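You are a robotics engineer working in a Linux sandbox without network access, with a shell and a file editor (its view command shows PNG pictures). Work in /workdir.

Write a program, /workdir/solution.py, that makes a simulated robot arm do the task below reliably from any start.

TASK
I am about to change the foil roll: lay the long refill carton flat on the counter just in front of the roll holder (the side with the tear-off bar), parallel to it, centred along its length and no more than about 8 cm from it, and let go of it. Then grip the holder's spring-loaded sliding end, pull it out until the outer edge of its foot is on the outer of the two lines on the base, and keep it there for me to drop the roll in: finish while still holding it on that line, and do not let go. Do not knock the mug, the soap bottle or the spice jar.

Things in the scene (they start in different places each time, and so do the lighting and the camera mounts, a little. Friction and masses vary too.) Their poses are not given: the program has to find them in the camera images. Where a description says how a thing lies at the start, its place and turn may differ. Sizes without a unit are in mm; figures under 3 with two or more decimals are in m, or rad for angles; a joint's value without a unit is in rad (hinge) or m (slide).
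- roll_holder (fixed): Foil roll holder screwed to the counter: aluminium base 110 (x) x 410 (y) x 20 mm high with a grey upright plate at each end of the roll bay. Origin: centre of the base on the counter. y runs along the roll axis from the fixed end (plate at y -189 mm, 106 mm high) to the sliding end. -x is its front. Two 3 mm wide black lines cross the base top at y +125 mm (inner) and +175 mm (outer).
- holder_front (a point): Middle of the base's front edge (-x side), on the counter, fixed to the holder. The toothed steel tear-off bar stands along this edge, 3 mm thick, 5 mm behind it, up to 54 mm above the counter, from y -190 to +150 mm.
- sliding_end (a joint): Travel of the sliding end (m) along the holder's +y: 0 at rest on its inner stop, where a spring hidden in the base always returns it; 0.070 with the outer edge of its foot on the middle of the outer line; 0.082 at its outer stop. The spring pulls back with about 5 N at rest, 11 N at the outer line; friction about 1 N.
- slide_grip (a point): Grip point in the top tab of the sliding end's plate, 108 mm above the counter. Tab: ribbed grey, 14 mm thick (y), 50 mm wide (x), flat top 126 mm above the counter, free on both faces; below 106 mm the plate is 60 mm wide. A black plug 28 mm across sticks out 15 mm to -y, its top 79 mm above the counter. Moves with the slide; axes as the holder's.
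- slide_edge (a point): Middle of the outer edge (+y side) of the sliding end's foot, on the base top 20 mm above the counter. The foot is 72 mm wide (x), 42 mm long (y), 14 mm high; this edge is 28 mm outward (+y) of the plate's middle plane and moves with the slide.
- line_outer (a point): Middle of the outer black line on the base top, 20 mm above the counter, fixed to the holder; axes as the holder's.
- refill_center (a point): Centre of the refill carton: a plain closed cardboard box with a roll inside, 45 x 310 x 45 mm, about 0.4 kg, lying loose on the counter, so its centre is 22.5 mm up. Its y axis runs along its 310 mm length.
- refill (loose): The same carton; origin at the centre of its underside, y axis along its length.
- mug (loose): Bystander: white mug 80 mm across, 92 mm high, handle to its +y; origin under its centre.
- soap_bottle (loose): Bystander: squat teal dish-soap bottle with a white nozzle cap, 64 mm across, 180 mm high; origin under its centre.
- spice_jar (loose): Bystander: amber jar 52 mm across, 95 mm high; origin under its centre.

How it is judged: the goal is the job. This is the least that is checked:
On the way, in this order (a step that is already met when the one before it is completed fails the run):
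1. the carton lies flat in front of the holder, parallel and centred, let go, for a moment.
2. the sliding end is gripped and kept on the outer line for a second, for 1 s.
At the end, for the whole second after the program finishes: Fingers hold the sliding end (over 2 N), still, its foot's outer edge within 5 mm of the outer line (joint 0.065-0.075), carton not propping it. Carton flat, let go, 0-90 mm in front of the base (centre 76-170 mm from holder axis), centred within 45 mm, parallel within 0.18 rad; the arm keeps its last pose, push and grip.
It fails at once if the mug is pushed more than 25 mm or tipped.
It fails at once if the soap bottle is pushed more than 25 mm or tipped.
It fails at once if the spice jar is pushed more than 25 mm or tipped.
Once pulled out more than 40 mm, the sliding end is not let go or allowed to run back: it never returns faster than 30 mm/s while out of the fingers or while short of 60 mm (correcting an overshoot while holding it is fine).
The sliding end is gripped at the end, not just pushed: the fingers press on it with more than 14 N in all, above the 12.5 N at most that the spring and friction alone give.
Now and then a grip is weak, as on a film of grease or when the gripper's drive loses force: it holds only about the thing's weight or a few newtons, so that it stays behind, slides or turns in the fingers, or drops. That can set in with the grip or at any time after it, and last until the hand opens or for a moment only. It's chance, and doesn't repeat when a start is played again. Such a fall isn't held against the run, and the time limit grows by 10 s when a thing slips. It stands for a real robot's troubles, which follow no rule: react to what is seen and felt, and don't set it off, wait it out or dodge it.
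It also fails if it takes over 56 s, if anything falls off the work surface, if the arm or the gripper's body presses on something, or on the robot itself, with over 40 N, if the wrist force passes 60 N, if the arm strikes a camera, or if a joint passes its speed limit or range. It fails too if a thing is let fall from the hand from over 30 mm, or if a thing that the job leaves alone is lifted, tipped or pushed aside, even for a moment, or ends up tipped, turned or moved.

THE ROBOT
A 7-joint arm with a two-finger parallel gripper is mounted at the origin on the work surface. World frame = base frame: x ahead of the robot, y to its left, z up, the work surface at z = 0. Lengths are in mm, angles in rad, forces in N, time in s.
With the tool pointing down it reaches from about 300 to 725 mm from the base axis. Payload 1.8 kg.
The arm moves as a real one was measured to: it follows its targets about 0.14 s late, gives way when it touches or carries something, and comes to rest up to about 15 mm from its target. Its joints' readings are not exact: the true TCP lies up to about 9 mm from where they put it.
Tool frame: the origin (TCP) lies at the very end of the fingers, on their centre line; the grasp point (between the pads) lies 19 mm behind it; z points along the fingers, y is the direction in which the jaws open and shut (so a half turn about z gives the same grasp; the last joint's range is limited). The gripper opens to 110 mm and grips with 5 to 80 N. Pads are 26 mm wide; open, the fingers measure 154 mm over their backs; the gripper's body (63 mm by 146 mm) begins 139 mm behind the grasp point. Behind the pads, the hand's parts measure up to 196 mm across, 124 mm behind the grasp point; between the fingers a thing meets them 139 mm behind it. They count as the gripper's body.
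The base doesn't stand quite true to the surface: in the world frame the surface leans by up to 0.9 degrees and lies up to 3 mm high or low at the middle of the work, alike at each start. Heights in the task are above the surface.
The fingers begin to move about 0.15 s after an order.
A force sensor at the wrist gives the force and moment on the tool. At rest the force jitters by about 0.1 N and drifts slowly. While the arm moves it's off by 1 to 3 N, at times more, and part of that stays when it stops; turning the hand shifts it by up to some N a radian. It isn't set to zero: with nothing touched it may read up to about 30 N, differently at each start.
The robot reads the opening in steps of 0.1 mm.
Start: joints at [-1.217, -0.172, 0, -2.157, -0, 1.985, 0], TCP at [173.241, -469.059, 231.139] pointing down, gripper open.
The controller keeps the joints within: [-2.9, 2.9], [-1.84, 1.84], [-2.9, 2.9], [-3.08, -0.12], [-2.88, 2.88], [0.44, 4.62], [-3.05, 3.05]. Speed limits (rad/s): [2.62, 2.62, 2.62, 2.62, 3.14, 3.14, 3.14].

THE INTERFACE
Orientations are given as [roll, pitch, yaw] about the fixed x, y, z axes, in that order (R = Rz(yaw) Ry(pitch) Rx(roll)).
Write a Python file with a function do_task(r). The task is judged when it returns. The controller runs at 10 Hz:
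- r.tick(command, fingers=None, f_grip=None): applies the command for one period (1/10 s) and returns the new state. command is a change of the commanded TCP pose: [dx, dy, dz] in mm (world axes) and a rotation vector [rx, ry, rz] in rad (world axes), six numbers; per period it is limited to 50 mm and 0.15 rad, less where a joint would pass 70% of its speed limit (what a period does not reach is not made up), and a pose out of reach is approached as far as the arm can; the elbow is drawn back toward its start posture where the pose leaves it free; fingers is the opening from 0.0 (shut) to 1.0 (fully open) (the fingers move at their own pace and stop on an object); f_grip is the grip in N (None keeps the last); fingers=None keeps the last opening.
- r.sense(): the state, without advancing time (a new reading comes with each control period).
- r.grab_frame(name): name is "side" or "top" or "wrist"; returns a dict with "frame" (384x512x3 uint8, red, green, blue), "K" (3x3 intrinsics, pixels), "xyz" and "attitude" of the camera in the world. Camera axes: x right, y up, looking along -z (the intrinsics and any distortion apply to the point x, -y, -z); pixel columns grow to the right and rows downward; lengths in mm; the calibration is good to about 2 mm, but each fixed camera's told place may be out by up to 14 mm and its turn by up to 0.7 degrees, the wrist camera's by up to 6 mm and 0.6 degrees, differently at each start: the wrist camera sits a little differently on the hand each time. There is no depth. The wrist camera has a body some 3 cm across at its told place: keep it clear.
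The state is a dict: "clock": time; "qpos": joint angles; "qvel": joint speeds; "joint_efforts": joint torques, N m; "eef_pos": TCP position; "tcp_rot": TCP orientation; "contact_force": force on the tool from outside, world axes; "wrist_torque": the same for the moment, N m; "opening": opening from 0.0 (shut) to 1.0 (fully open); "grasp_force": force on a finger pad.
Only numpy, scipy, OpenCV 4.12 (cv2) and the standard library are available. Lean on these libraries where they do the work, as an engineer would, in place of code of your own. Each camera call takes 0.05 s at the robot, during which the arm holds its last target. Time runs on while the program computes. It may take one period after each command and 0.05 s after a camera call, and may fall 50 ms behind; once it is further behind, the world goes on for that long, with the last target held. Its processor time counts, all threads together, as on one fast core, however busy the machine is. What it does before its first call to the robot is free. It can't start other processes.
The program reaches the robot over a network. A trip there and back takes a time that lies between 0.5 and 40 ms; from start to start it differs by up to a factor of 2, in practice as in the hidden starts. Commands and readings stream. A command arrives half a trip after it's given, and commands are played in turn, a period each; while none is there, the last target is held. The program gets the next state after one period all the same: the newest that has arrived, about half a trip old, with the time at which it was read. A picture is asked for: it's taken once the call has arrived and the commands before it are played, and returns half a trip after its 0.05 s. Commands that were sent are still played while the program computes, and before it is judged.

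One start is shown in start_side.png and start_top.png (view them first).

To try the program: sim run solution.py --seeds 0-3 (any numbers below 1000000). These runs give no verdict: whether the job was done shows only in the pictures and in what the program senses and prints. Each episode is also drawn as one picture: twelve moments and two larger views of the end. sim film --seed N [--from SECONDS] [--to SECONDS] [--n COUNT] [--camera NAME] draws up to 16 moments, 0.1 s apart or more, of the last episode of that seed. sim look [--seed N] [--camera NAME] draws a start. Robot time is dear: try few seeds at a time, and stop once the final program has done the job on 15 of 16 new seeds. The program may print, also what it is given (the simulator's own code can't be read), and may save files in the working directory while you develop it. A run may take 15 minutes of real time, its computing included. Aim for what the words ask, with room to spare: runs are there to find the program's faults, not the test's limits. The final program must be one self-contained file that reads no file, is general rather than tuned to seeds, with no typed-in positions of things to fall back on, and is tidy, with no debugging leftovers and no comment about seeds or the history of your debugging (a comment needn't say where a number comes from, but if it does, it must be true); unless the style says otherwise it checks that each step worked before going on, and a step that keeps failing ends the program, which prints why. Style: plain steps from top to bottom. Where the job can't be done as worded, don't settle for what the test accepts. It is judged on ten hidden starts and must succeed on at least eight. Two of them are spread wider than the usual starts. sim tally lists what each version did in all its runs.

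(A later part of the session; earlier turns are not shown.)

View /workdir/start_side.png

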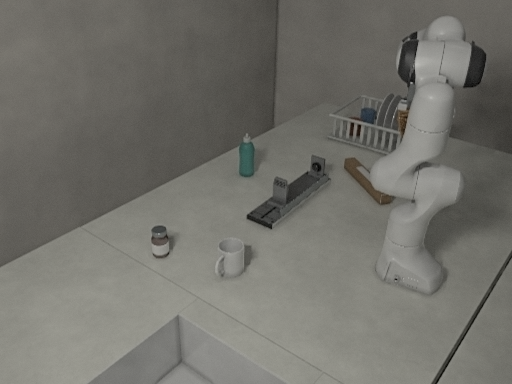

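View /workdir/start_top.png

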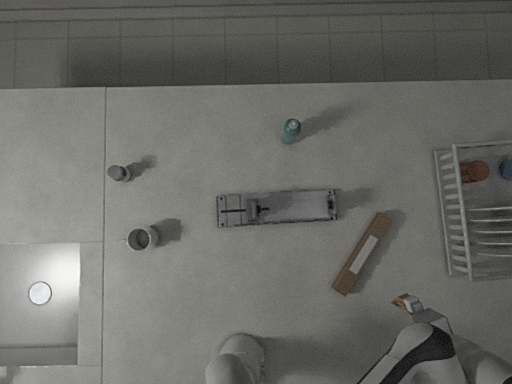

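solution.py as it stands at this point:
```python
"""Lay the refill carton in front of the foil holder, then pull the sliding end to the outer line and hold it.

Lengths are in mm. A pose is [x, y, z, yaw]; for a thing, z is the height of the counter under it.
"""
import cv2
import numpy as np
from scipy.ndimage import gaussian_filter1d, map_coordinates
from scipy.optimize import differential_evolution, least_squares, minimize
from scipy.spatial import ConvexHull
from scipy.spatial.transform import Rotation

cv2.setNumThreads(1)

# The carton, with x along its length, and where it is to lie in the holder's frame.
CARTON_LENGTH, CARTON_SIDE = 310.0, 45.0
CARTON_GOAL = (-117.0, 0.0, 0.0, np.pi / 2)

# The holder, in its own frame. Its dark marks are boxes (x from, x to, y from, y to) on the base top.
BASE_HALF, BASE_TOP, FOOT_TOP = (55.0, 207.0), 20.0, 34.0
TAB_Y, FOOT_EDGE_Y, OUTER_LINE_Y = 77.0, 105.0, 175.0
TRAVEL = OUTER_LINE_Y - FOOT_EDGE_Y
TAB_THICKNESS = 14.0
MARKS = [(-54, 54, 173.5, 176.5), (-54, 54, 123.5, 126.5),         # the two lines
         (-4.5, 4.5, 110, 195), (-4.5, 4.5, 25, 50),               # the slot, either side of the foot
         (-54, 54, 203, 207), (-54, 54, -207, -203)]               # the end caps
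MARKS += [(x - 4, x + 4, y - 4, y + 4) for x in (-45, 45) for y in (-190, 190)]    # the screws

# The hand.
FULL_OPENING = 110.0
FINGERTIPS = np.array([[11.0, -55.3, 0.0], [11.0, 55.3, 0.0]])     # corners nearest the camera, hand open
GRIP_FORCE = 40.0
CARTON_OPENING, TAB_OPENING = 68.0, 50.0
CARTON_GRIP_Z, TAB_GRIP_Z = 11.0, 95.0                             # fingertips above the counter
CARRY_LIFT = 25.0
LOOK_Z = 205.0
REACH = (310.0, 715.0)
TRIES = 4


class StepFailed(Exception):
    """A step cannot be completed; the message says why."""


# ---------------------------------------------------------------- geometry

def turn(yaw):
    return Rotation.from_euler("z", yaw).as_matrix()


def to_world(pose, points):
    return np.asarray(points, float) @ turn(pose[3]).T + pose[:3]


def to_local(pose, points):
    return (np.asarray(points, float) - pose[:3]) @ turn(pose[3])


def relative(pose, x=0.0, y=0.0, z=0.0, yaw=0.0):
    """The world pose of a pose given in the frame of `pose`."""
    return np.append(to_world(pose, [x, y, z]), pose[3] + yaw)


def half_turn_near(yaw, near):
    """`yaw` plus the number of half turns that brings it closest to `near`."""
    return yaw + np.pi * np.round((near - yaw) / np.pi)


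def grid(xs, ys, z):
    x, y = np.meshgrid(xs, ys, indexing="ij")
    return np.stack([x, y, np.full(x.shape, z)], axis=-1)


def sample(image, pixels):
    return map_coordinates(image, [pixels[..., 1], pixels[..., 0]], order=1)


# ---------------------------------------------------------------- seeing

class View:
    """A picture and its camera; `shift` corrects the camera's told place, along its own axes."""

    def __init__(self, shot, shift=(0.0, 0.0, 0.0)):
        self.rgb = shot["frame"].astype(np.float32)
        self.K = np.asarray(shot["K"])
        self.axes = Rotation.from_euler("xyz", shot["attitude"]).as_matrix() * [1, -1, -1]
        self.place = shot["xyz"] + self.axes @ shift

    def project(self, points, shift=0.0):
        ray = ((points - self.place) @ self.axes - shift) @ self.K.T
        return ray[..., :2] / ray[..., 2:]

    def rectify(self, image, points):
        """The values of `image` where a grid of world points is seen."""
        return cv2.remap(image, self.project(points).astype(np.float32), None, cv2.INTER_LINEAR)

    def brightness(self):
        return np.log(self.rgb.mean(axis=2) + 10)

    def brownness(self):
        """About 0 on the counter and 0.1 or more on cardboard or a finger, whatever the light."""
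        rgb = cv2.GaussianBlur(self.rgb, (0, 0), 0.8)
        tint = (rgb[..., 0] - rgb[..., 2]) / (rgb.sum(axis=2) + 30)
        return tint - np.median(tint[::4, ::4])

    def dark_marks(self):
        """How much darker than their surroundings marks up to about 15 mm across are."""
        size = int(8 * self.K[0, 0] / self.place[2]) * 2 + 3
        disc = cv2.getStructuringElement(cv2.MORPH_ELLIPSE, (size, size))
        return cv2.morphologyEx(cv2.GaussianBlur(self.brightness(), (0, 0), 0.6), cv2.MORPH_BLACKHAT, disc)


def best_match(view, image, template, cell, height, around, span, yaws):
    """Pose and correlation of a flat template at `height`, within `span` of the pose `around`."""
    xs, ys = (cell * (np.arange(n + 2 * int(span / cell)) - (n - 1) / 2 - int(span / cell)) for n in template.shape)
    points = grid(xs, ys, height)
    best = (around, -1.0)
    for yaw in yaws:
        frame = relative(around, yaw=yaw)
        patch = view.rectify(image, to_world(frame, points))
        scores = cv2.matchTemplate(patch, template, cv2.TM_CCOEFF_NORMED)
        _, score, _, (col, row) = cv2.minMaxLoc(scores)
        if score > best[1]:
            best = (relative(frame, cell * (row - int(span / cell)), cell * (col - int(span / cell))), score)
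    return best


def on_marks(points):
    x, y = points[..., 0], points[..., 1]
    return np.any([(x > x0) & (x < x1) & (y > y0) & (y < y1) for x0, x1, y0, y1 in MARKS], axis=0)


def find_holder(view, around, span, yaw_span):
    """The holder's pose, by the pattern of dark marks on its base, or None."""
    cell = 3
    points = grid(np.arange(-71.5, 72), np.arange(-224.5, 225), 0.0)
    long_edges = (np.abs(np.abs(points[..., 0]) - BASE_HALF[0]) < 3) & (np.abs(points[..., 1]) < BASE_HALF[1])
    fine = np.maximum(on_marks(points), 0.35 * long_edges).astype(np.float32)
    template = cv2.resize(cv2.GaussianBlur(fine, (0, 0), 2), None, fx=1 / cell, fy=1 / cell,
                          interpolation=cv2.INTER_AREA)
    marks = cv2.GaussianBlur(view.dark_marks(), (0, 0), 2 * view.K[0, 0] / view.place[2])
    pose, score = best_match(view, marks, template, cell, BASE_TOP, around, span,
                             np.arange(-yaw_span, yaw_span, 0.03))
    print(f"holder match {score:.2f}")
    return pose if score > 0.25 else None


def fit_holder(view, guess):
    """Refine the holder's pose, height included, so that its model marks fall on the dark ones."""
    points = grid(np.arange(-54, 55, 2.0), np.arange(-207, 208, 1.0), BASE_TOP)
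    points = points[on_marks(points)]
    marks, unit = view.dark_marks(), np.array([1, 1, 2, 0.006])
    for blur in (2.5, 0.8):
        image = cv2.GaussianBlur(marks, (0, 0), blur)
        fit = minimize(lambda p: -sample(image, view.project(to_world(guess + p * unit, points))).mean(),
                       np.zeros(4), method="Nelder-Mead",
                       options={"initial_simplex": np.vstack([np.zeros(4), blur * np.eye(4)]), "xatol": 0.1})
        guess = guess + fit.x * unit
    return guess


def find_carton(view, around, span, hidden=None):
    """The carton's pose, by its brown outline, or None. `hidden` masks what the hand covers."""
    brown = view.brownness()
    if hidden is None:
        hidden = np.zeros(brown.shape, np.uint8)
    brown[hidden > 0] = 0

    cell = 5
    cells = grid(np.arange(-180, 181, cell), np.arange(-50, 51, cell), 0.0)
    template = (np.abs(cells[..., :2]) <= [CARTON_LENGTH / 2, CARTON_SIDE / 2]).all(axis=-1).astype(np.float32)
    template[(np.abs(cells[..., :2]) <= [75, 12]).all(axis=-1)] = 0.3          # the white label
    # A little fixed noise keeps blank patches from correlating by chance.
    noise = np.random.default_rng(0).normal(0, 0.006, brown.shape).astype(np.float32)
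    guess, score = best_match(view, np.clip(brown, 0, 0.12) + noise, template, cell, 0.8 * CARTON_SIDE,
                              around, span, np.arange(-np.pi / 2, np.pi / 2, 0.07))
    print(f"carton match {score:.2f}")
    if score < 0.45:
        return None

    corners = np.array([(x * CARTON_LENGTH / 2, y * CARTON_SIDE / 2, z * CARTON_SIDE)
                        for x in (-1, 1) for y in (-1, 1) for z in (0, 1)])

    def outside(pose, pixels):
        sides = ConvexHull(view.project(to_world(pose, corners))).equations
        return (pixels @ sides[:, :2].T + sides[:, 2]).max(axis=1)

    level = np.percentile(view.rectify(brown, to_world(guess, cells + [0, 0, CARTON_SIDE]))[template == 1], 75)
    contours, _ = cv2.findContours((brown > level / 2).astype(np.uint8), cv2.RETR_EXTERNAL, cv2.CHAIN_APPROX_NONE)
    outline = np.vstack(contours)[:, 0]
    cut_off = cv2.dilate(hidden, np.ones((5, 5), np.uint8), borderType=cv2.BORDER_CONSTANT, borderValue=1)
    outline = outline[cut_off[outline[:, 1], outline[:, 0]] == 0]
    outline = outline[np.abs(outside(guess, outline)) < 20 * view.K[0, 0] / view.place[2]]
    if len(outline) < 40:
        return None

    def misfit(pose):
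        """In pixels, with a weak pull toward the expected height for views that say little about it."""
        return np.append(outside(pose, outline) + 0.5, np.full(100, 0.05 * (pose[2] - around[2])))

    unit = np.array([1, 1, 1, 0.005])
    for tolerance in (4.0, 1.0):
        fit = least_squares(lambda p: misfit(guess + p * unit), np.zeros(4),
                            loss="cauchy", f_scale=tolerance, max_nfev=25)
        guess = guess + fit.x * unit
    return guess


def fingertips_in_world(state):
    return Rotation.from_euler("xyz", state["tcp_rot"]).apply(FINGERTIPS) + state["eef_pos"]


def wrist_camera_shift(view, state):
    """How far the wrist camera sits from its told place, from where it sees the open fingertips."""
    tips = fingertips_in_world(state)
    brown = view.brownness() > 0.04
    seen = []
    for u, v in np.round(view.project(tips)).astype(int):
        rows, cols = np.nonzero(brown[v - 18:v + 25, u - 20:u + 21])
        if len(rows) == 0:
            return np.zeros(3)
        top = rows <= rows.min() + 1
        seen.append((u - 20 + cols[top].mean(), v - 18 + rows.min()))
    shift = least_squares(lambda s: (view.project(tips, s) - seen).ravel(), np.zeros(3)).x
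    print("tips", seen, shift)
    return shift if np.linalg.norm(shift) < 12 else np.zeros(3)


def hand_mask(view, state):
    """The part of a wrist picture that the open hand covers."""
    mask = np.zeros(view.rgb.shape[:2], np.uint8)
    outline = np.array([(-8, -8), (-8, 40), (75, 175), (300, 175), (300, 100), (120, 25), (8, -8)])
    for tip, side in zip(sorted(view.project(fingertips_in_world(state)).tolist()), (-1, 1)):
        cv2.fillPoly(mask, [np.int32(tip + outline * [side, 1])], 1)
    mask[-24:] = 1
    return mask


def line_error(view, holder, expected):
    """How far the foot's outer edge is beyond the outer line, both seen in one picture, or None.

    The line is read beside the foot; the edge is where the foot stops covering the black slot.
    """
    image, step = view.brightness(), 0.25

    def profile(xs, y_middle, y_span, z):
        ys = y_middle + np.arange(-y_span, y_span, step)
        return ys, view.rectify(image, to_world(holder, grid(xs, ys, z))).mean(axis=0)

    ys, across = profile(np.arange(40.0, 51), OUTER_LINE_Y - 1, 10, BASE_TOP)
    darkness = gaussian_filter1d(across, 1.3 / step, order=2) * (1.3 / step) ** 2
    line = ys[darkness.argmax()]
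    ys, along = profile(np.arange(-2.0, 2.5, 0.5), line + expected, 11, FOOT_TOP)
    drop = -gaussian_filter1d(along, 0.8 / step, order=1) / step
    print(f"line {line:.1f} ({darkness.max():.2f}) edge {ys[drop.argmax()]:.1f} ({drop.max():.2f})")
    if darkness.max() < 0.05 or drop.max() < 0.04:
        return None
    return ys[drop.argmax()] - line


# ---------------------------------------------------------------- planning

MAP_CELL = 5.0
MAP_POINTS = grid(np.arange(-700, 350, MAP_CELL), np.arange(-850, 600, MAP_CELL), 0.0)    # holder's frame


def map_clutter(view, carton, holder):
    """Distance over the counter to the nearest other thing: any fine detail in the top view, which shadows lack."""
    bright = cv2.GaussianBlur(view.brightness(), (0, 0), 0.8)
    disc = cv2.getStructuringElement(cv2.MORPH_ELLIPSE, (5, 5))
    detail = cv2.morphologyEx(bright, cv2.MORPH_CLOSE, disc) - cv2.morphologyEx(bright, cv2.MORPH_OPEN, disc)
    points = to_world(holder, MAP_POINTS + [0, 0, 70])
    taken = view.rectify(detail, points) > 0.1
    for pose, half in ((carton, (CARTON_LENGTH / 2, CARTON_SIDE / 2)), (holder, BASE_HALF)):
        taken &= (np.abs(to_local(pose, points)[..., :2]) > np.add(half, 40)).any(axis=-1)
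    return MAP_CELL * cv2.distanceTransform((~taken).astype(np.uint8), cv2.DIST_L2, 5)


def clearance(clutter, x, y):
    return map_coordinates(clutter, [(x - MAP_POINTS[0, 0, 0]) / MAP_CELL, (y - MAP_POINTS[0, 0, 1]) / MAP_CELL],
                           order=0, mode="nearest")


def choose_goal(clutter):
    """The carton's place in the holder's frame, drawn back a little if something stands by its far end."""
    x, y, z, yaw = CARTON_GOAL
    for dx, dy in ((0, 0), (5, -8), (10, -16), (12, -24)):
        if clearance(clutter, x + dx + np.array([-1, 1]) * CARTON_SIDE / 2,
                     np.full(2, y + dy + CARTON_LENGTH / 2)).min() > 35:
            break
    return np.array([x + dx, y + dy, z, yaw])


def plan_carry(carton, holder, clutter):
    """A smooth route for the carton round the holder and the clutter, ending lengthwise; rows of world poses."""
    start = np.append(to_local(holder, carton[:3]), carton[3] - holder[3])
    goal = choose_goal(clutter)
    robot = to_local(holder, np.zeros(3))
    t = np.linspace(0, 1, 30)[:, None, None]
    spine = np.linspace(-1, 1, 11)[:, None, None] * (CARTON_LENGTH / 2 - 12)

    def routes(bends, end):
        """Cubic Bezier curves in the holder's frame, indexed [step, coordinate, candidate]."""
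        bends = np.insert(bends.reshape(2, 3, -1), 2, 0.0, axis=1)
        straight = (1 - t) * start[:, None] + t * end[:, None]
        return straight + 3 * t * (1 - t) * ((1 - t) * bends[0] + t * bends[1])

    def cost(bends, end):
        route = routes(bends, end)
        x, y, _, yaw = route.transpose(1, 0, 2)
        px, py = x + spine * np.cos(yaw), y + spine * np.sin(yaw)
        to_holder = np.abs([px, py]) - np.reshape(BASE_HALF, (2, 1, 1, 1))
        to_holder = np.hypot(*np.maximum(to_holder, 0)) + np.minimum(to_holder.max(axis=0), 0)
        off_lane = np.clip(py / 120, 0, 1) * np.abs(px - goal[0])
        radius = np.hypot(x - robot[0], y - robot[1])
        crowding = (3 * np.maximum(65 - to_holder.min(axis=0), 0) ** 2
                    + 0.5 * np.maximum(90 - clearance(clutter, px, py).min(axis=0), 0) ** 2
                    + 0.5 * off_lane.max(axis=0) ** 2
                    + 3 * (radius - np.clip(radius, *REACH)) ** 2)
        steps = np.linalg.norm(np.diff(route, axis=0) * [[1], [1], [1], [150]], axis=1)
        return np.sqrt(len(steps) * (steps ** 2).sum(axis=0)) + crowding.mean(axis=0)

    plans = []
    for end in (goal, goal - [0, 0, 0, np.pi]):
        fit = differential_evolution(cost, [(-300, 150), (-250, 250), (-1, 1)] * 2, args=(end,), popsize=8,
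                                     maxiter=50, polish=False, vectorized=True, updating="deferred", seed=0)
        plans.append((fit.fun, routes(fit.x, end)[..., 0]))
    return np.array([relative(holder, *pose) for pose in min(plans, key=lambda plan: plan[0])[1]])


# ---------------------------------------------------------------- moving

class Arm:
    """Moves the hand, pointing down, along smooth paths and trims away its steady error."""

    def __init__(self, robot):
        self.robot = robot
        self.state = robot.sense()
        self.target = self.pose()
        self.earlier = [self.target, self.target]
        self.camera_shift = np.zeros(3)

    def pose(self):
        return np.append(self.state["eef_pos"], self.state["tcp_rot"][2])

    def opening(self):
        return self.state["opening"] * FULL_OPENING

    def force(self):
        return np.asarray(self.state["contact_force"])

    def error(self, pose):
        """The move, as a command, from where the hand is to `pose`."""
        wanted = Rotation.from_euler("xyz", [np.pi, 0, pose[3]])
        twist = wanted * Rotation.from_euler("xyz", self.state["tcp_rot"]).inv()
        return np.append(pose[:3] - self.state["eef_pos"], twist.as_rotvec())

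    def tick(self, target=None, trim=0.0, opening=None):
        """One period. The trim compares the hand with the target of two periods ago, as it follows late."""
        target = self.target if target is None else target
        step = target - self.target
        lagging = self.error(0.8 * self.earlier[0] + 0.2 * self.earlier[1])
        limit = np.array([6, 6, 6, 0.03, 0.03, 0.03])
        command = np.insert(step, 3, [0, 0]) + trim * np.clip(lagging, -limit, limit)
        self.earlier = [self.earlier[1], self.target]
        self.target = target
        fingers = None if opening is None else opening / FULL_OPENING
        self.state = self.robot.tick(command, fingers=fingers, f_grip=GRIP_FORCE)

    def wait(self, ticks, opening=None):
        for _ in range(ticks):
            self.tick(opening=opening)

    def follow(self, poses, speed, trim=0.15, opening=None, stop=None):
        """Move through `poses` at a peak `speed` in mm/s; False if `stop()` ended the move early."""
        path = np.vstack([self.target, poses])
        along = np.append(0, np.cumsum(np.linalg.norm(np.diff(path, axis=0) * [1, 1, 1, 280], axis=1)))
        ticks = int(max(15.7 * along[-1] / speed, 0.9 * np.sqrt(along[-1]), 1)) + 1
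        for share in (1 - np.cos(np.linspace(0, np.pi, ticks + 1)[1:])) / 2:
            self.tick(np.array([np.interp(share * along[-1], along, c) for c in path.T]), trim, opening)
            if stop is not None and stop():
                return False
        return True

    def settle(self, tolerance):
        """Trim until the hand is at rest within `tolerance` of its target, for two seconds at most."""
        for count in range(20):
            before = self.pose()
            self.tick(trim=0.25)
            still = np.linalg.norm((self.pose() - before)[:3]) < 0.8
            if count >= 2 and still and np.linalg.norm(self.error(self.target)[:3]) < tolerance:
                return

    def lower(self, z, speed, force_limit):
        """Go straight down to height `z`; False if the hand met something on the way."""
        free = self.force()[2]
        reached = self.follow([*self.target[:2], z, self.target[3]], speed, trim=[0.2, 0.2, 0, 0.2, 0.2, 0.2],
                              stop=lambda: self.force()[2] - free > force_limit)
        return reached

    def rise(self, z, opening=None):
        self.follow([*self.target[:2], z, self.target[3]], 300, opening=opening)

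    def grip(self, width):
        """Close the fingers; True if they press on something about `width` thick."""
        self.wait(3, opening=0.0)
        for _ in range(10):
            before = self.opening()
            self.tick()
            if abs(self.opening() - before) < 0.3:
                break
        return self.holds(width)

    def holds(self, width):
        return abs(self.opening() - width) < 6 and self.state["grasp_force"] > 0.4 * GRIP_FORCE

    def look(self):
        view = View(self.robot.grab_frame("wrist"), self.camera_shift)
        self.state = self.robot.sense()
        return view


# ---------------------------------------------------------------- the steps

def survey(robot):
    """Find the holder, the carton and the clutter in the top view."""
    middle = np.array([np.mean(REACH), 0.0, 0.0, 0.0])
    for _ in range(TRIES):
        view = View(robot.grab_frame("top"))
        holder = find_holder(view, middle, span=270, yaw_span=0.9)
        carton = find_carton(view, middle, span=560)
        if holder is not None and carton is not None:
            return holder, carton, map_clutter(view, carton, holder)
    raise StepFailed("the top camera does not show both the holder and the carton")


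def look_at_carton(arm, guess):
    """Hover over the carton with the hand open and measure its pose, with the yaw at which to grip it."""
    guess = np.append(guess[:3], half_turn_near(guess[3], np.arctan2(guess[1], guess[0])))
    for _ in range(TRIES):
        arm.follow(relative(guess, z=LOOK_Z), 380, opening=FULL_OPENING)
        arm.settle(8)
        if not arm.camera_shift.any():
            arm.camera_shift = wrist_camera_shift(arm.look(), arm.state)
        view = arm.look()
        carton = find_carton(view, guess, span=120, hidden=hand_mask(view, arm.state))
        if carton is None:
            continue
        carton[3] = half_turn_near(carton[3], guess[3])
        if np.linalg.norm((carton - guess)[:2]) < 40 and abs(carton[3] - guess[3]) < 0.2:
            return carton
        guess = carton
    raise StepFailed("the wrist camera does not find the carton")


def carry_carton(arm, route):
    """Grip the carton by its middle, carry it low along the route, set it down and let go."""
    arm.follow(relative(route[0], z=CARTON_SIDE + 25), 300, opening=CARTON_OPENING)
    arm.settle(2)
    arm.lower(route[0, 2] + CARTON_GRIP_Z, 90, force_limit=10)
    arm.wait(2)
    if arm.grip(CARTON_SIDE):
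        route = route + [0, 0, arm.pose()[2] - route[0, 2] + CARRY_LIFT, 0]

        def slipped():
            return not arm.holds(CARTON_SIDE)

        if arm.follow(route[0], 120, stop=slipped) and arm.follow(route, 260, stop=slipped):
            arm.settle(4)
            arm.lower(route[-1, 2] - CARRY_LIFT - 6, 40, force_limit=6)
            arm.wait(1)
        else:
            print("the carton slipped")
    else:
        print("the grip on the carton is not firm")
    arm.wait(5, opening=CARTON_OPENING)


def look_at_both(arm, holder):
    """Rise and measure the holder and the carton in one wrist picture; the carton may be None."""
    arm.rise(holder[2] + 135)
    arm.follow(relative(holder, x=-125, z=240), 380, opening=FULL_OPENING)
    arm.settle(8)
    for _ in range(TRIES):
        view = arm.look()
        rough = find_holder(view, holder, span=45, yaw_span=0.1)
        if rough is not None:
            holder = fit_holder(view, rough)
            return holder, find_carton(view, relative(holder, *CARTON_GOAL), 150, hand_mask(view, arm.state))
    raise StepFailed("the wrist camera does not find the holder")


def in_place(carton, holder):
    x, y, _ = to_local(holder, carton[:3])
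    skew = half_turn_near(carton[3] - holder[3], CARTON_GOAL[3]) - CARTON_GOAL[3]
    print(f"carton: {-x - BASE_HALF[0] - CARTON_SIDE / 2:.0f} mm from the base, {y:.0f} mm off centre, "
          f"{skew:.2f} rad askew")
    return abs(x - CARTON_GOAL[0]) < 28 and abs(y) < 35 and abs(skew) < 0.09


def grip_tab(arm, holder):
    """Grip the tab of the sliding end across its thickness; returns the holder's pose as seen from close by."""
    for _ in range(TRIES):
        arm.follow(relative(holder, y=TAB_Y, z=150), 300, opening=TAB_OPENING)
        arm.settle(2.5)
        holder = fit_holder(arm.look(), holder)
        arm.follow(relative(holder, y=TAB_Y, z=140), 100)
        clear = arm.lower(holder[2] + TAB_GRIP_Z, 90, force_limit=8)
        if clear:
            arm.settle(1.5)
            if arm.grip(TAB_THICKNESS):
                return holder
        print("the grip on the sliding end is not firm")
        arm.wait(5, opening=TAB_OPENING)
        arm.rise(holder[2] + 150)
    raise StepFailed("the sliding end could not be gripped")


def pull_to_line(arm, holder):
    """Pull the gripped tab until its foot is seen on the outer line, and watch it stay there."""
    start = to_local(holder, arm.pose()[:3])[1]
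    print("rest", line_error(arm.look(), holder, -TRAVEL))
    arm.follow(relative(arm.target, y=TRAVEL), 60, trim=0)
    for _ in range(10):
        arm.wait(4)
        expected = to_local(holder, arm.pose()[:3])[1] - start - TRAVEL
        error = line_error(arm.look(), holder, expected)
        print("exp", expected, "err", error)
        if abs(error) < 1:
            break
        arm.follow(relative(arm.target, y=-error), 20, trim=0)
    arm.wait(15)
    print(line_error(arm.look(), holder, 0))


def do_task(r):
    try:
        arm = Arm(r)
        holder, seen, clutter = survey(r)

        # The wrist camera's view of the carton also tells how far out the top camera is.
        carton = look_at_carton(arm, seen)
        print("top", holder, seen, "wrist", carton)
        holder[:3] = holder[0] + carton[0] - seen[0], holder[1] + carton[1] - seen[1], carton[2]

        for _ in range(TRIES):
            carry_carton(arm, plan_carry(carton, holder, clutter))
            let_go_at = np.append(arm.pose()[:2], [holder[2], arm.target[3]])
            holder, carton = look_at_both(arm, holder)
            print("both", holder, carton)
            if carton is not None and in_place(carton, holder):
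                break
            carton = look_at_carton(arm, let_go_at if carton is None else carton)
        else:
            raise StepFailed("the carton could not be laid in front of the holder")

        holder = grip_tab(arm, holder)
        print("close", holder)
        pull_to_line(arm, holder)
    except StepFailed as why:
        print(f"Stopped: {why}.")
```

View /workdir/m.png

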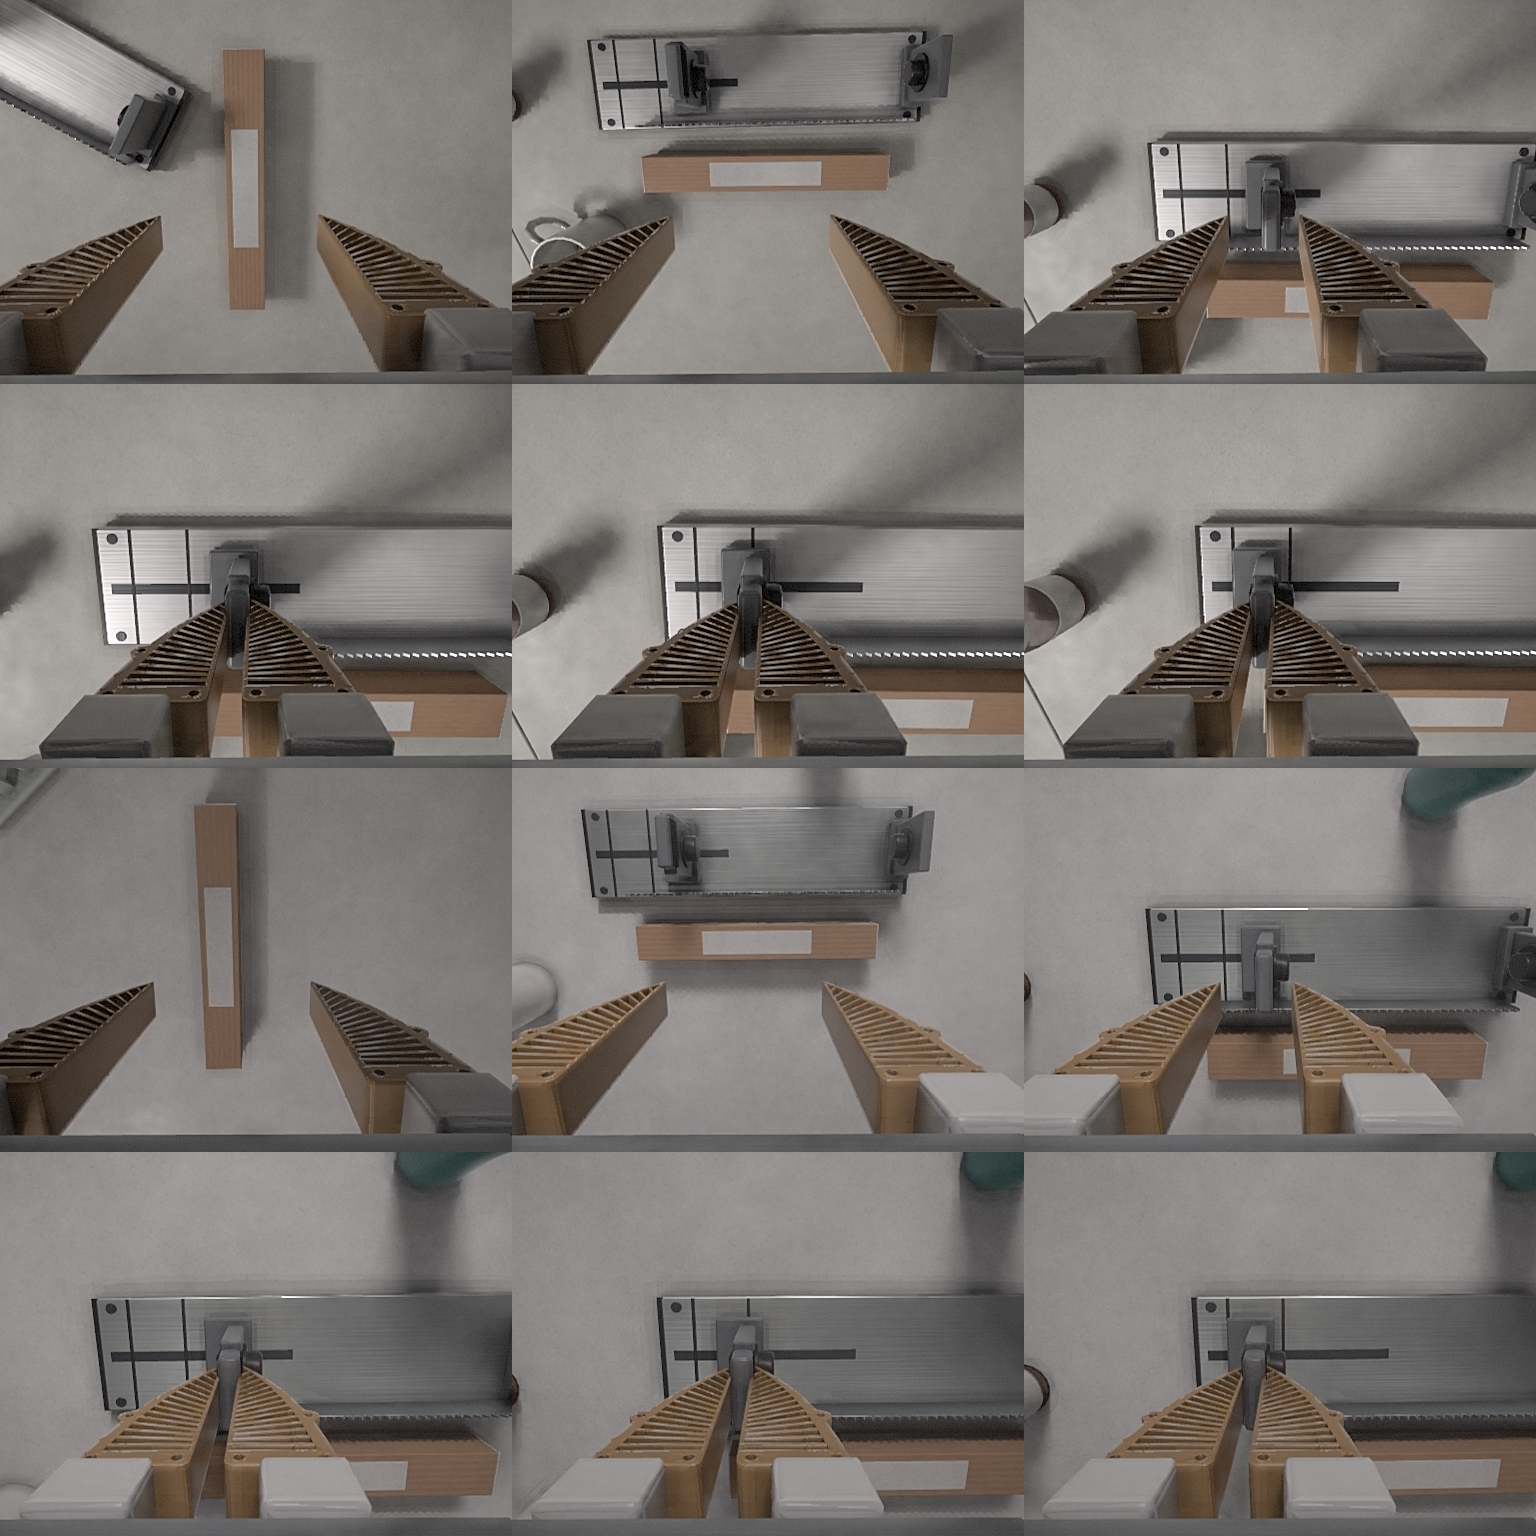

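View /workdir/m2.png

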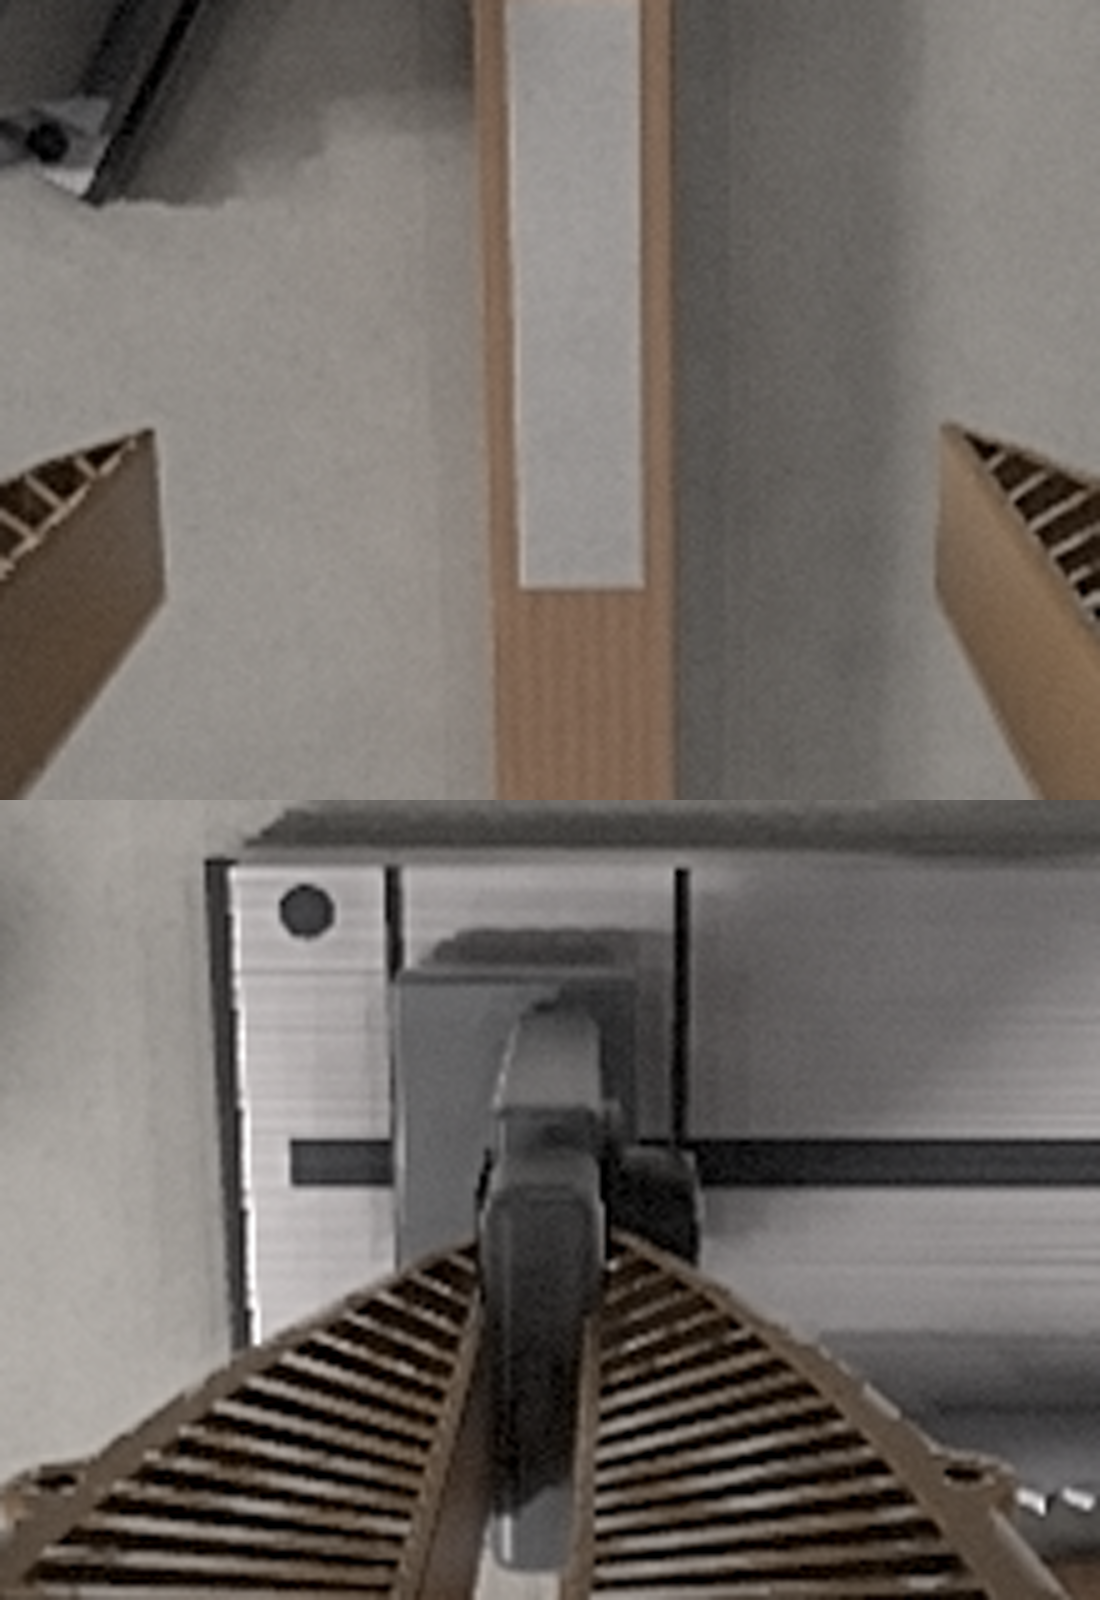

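```bash
cd /workdir; python - <<'E'
s=open('solution.py').read()
def cut(a,b,new):
    global s
    i=s.index(a);j=s.index(b,i) if b else len(s);s=s[:i]+new+s[j:]
s=s.replace('''FINGERTIPS = np.array([[11.0, -55.3, 0.0], [11.0, 55.3, 0.0]])     # corners nearest the camera, hand open
''','''FINGERTIP_HALF_WIDTH = 11.0
''').replace("CARRY_LIFT = 25.0","CARRY_LIFT = 45.0")
cut("def fingertips_in_world","def hand_mask",'''def fingertips(state, x):
    """The point at tool `x` on the inner edge of each open fingertip: left in the wrist picture, then right."""
    tips = [[x, -FULL_OPENING / 2, 0], [x, FULL_OPENING / 2, 0]]
    return Rotation.from_euler("xyz", state["tcp_rot"]).apply(tips) + state["eef_pos"]


def wrist_camera_shift(view, state):
    """How far the wrist camera sits from its told place, from where it sees the open fingertips; zero if unclear."""
    corners, middles = fingertips(state, FINGERTIP_HALF_WIDTH), fingertips(state, 0.0)
    brown, bright = view.brownness(), cv2.GaussianBlur(view.brightness(), (0, 0), 0.8)
    top_rows, edge_columns = [], []
    for (u, v), inward in zip(np.round(view.project(corners)).astype(int), (1, -1)):
        window = brown[v - 18:v + 40, u - 22:u + 23]
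        level = np.percentile(window, 90)
        if level < 0.03:
            return np.zeros(3)
        top = v - 18 + (window > level / 2).any(axis=1).argmax()
        across = brown[top + 10:top + 22, u - 22:u + 23].mean(axis=0)
        fall = np.maximum(-inward * np.gradient(across), 0) ** 3
        top_rows.append(top)
        edge_columns.append(u - 22 + np.average(np.arange(len(fall)), weights=fall))
    shift = least_squares(lambda s: np.append(view.project(corners, s)[:, 1] - top_rows,
                                              view.project(middles, s)[:, 0] - edge_columns), np.zeros(3)).x
    print("tips", top_rows, np.array(edge_columns), shift)
    return shift if np.linalg.norm(shift) < 10 else np.zeros(3)


''')
s=s.replace("    brown, bright = view.brownness(), cv2.GaussianBlur(view.brightness(), (0, 0), 0.8)\n","    brown = view.brownness()\n")
s=s.replace("zip(sorted(view.project(fingertips_in_world(state)).tolist()), (-1, 1))","zip(view.project(fingertips(state, FINGERTIP_HALF_WIDTH)), (-1, 1))")
cut("def line_error","# ---------------------------------------------------------------- planning",'''def see_travel(view, holder, expected):
    """The sliding end's travel, from its foot's edge and the outer line in one picture, or None if unclear.

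    The line is read beside the foot; the edge is where the foot stops covering the black slot.
    """
    image, step = view.brightness(), 0.25

    def profile(xs, y_middle, y_span, z):
        ys = y_middle + np.arange(-y_span, y_span, step)
        return ys, view.rectify(image, to_world(holder, grid(xs, ys, z))).mean(axis=0)

    ys, across = profile(np.arange(40.0, 51), OUTER_LINE_Y, 10, BASE_TOP)
    darkness = gaussian_filter1d(across, 1.3 / step, order=2) * (1.3 / step) ** 2
    at_rest = ys[darkness.argmax()] - TRAVEL - EDGE_READS_SHORT
    ys, along = profile(np.arange(-2.0, 2.5, 0.5), at_rest + expected, 7, FOOT_TOP)
    drop = -gaussian_filter1d(along, 0.8 / step, order=1) / step
    print(f"line {at_rest + 71:.1f} ({darkness.max():.2f}) expected {expected:.1f} seen {ys[drop.argmax()] - at_rest:.1f} ({drop.max():.2f})")
    if darkness.max() < 0.08 or drop.max() < 0.06:
        return None
    return ys[drop.argmax()] - at_rest


''')
s=s.replace("TAB_THICKNESS = 14.0\n","TAB_THICKNESS = 14.0\nEDGE_READS_SHORT = 1.0                                             # the foot's edge, as seen from above\n")
s=s.replace('''        reached = self.follow([*self.target[:2], z, self.target[3]], speed, trim=[0.2, 0.2, 0, 0.2, 0.2, 0.2],
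                              stop=lambda: self.force()[2] - free > force_limit)
        return reached
''','''        return self.follow([*self.target[:2], z, self.target[3]], speed, trim=[0.2, 0.2, 0, 0.2, 0.2, 0.2],
                           stop=lambda: self.force()[2] - free > force_limit)
''')
s=s.replace('''    def holds(self, width):
        return abs(self.opening() - width) < 6 and self.state["grasp_force"] > 0.4 * GRIP_FORCE
''','''    def holds(self, width):
        return abs(self.opening() - width) < 6 and self.state["grasp_force"] > GRIP_FORCE / 2
''')
s=s.replace("carton = find_carton(view, guess, span=120,","carton = find_carton(view, guess, span=200,")
cut("def carry_carton","def look_at_both",'''def grip_carton(arm, carton):
    """Grip the carton by its middle; False if a finger lands on something or the grip is not firm."""
    arm.follow(relative(carton, z=CARTON_SIDE + 25), 300, opening=CARTON_OPENING)
    arm.settle(2.5)
    if not arm.lower(carton[2] + CARTON_GRIP_Z, 90, force_limit=10):
        if arm.pose()[2] > carton[2] + CARTON_SIDE / 2:
            return False
        arm.rise(arm.pose()[2] + 4)
    arm.wait(2)
    return arm.grip(CARTON_SIDE)


def carry_carton(arm, route):
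    """Carry the gripped carton low along the route and set it down; False if it slipped on the way."""
    resting_z = arm.pose()[2]
    route = route + [0, 0, resting_z - route[0, 2] + CARRY_LIFT, 0]

    def slipped():
        return not arm.holds(CARTON_SIDE)

    arrived = arm.follow(route[0], 150, stop=slipped) and arm.follow(route, 260, stop=slipped)
    arm.settle(4 if arrived else 15)
    if arm.opening() > CARTON_SIDE - 8:
        arm.lower(resting_z - 7, 60, force_limit=12)
        arm.wait(2)
    return arrived


def let_go_and_rise(arm, opening, z):
    arm.wait(5, opening=opening)
    arm.rise(z)


''')
s=s.replace('''"""Rise and measure the holder and the carton in one wrist picture; the carton may be None."""
    arm.rise(holder[2] + 135)
''','''"""Measure the holder and the carton in one wrist picture; the carton may be None."""
''')
cut("def grip_tab",None,'''def grip_tab(arm, holder):
    """Grip the tab of the sliding end across its thickness; returns the holder's pose as seen from close by."""
    for _ in range(TRIES):
        arm.follow(relative(holder, y=TAB_Y, z=CLEAR_Z), 300, opening=TAB_OPENING)
        arm.settle(4)
        holder = fit_holder(arm.look(), holder)
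        arm.follow(relative(holder, y=TAB_Y, z=CLEAR_Z - 10), 100)
        if arm.lower(holder[2] + TAB_GRIP_Z, 90, force_limit=8):
            arm.settle(2)
            if arm.grip(TAB_THICKNESS):
                return holder
        print("No firm grip on the sliding end.")
        let_go_and_rise(arm, TAB_OPENING, holder[2] + CLEAR_Z)
    raise StepFailed("the sliding end could not be gripped")


def pull_and_hold(arm, holder):
    """Pull the gripped tab until its foot is on the outer line, and watch it stay there.

    While the grip is weak the inner finger eases the tab back instead; False once it is back on its stop.
    """
    def hand_y():
        return to_local(holder, arm.pose()[:3])[1]

    start_y = hand_y()
    zero_y = start_y - max(see_travel(arm.look(), holder, 0.0) or 0.0, 0.0)      # the hand's y at no travel
    steady = 0
    for _ in range(PULL_TICKS):
        short = TRAVEL - (hand_y() - zero_y)
        if not arm.holds(TAB_THICKNESS):
            if hand_y() < zero_y + 0.5:
                return False
            step, steady = -1.5, 0
        elif abs(short) > (2.0 if steady else 0.7):
            step, steady = np.clip(0.22 * short + np.copysign(0.15, short), -1.5, 6.0), 0
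        else:
            step, steady = 0.0, steady + 1
        arm.tick(relative(arm.target, y=step))

        if steady in (4, HOLD_TICKS):
            felt = hand_y() - zero_y
            seen = see_travel(arm.look(), holder, felt)
            if seen is not None:
                zero_y -= seen - felt
            if steady == HOLD_TICKS and arm.holds(TAB_THICKNESS) and abs(hand_y() - zero_y - TRAVEL) <= 2.0:
                print(f"Holding the sliding end at {hand_y() - zero_y:.1f} of {TRAVEL:.0f} mm "
                      f"({'by the joints alone' if seen is None else 'seen'}), grip {arm.state['grasp_force']:.0f} N.")
                return True
    raise StepFailed("the sliding end does not come to rest on the outer line")


def do_task(r):
    arm = Arm(r)
    try:
        # 1. Find things. The wrist camera's view of the carton tells how far out the top camera is.
        holder, from_top, clutter = survey(r)
        carton = look_at_carton(arm, from_top)
        print("top", holder, from_top, "wrist", carton)
        holder[:3] += carton[:3] - from_top[:3]

        # 2. Lay the carton in front of the holder, let go, and look at how it lies.
        for _ in range(TRIES):
            route = plan_carry(carton, holder, clutter)
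            arrived = grip_carton(arm, carton) and carry_carton(arm, route)
            carton = np.array([*arm.target[:2], carton[2], arm.target[3]])
            let_go_and_rise(arm, CARTON_OPENING, holder[2] + CLEAR_Z)
            if arrived:
                holder, seen = look_at_both(arm, holder)
                print("both", holder, seen)
                if seen is not None and in_place(seen, holder):
                    break
                carton = carton if seen is None else seen
            print("The carton slipped or is not in place; picking it up again.")
            carton = look_at_carton(arm, carton)
        else:
            raise StepFailed("the carton could not be laid in front of the holder")

        # 3. Grip the sliding end, pull it to the outer line and keep holding it.
        for _ in range(TRIES):
            holder = grip_tab(arm, holder)
            print("close", holder)
            if pull_and_hold(arm, holder):
                return
            print("The grip went weak; the sliding end is back on its stop for a new grip.")
            let_go_and_rise(arm, TAB_OPENING, holder[2] + CLEAR_Z)
        raise StepFailed("the grip on the sliding end keeps going weak")
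    except StepFailed as why:
        print(f"Stopped: {why}.")
''')
s=s.replace("LOOK_Z = 205.0\n","CLEAR_Z, LOOK_Z = 150.0, 205.0                                     # above the holder; above everything\n").replace("TRIES = 4\n","TRIES = 4\nPULL_TICKS, HOLD_TICKS = 200, 18\n")
s=s.replace("    start_y = hand_y()\n    zero_y = start_y - max","    zero_y = hand_y() - max")
open('solution.py','w').write(s)
E
cat > t5.py <<'E'
import pickle,glob
from solution import *
np.set_printoptions(precision=2,suppress=True)
for f in sorted(glob.glob('d/r*.pkl')):
    l,s=pickle.load(open(f,'rb'));print(f)
    for n,sh,st in s[1:4]:
        if st['opening']>.99:wrist_camera_shift(View(sh),st)
E
python t5.py; cat solution.py wrap.txt > dev.py; sim run dev.py --seeds 13,28,6,25
```

```text
d/r51353.pkl
tips [np.int64(215), np.int64(215)] [153.76 309.77] [ 4.12 -2.01  3.89]
tips [np.int64(215), np.int64(215)] [153.74 309.85] [ 4.11 -1.95  4.04]
tips [np.int64(193), np.int64(214)] [153.97 317.18] [ 0.71  5.84 13.63]
d/r78521.pkl
tips [np.int64(217), np.int64(216)] [156.63 318.66] [-0.53 -2.8  12.01]
tips [np.int64(217), np.int64(215)] [156.02 318.36] [-0.3  -2.54 12.52]
tips [np.int64(193), np.int64(215)] [164.06 319.17] [-2.72  5.22  2.26]
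seed 13: ran (30.36 s, 0.91 s of it while the program computed)
  peaks (forces smoothed over 0.04 s; joint_speed as a share of its limit): {'wrist_N': 12.41, 'joint_speed': 0.37}
  printed:
    holder match 0.68
    carton match 0.80
    tips [np.int64(211), np.int64(212)] [158.05 321.19] [-2.04  0.51 13.77]
    carton match 0.82
    top [564.79  64.92   0.    -0.15] [ 507.22 -220.03   -0.9     0.18] wrist [ 503.38 -230.77    7.35    0.18]
    holder match 0.71
    carton match 0.87
    both [560.17  53.18  12.42  -0.14] [446.65  65.41   7.28   1.42]
    carton: 37 mm from the base, -4 mm off centre, -0.01 rad askew
    close [559.54  54.29  10.4   -0.14]
    line 175.2 (0.51) expected 0.0 seen 0.8 (0.25)
    line 176.5 (0.48) expected 70.6 seen 69.8 (0.35)
    line 176.8 (0.46) expected 70.2 seen 69.9 (0.35)
    Holding the sliding end at 69.9 of 70 mm (seen), grip 40 N.
    tag 89879
seed 28: ran (27.8 s, 0.78 s of it while the program computed)
  peaks (forces smoothed over 0.04 s; joint_speed as a share of its limit): {'wrist_N': 12.36, 'joint_speed': 0.4}
  printed:
    holder match 0.61
    carton match 0.74
    tips [np.int64(205), np.int64(207)] [156.69 315.73] [0.7  3.75 8.05]
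    carton match 0.85
    top [567.66 174.9    0.    -0.24] [ 333.85 -330.97   -1.35    0.14] wrist [ 340.99 -339.8    -0.87    0.13]
    holder match 0.68
    carton match 0.84
    both [575.05 164.88   0.2   -0.28] [469.07 170.51  -4.15   1.33]
    carton: 26 mm from the base, -24 mm off centre, 0.04 rad askew
    close [573.86 165.35  -2.21  -0.28]
    line 175.0 (0.62) expected 0.0 seen 0.5 (0.38)
    line 175.8 (0.64) expected 70.3 seen 69.8 (0.37)
    line 175.8 (0.67) expected 69.7 seen 69.7 (0.35)
    Holding the sliding end at 69.7 of 70 mm (seen), grip 40 N.
    tag 83199
seed 6: ran (28.4 s, 0.79 s of it while the program computed)
  peaks (forces smoothed over 0.04 s; joint_speed as a share of its limit): {'wrist_N': 12.02, 'joint_speed': 0.39}
  printed:
    holder match 0.65
    carton match 0.79
    tips [np.int64(214), np.int64(214)] [159.71 321.44] [-2.45 -1.25 11.97]
    carton match 0.85
    top [638.7   49.52   0.    -0.06] [ 591.43 -366.47   -1.05    0.69] wrist [ 597.43 -363.14    9.88    0.69]
    holder match 0.70
    carton match 0.85
    both [645.01  56.49  11.79  -0.07] [529.57  62.65   7.38   1.52]
    carton: 38 mm from the base, -2 mm off centre, 0.02 rad askew
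    close [644.48  56.49  10.4   -0.07]
    line 174.8 (0.53) expected 0.0 seen 0.5 (0.28)
    line 176.0 (0.55) expected 69.6 seen 68.6 (0.39)
    line 175.8 (0.53) expected 68.6 seen 69.1 (0.34)
    Holding the sliding end at 69.1 of 70 mm (seen), grip 40 N.
    tag 89054
seed 25: ran (28.63 s, 0.8 s of it while the program computed)
  peaks (forces smoothed over 0.04 s; joint_speed as a share of its limit): {'wrist_N': 12.08, 'joint_speed': 0.39}
  printed:
    holder match 0.61
    carton match 0.80
    tips [np.int64(215), np.int64(215)] [153.82 314.04] [ 2.25 -1.9   9.81]
    carton match 0.83
    top [604.43 -20.55   0.    -0.06] [ 452.63 -382.11   -1.8     0.76] wrist [ 462.26 -379.85    8.41    0.76]
    holder match 0.65
    carton match 0.84
    both [622.21  -9.15   9.45  -0.07] [495.99  -0.52   4.45   1.51]
    carton: 49 mm from the base, -1 mm off centre, 0.01 rad askew
    close [621.12  -9.1    6.32  -0.07]
    line 174.8 (0.51) expected 0.0 seen 0.5 (0.32)
    line 175.5 (0.52) expected 69.7 seen 68.9 (0.41)
    line 175.5 (0.51) expected 68.9 seen 69.1 (0.45)
    Holding the sliding end at 69.1 of 70 mm (seen), grip 40 N.
    tag 60759
seed 6 drawn, picture: /workdir/pics/film_8_6.png
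seed 13 drawn, picture: /workdir/pics/film_8_13.png
seed 25 drawn, picture: /workdir/pics/film_8_25.png
seed 28 drawn, picture: /workdir/pics/film_8_28.png
4 run
```

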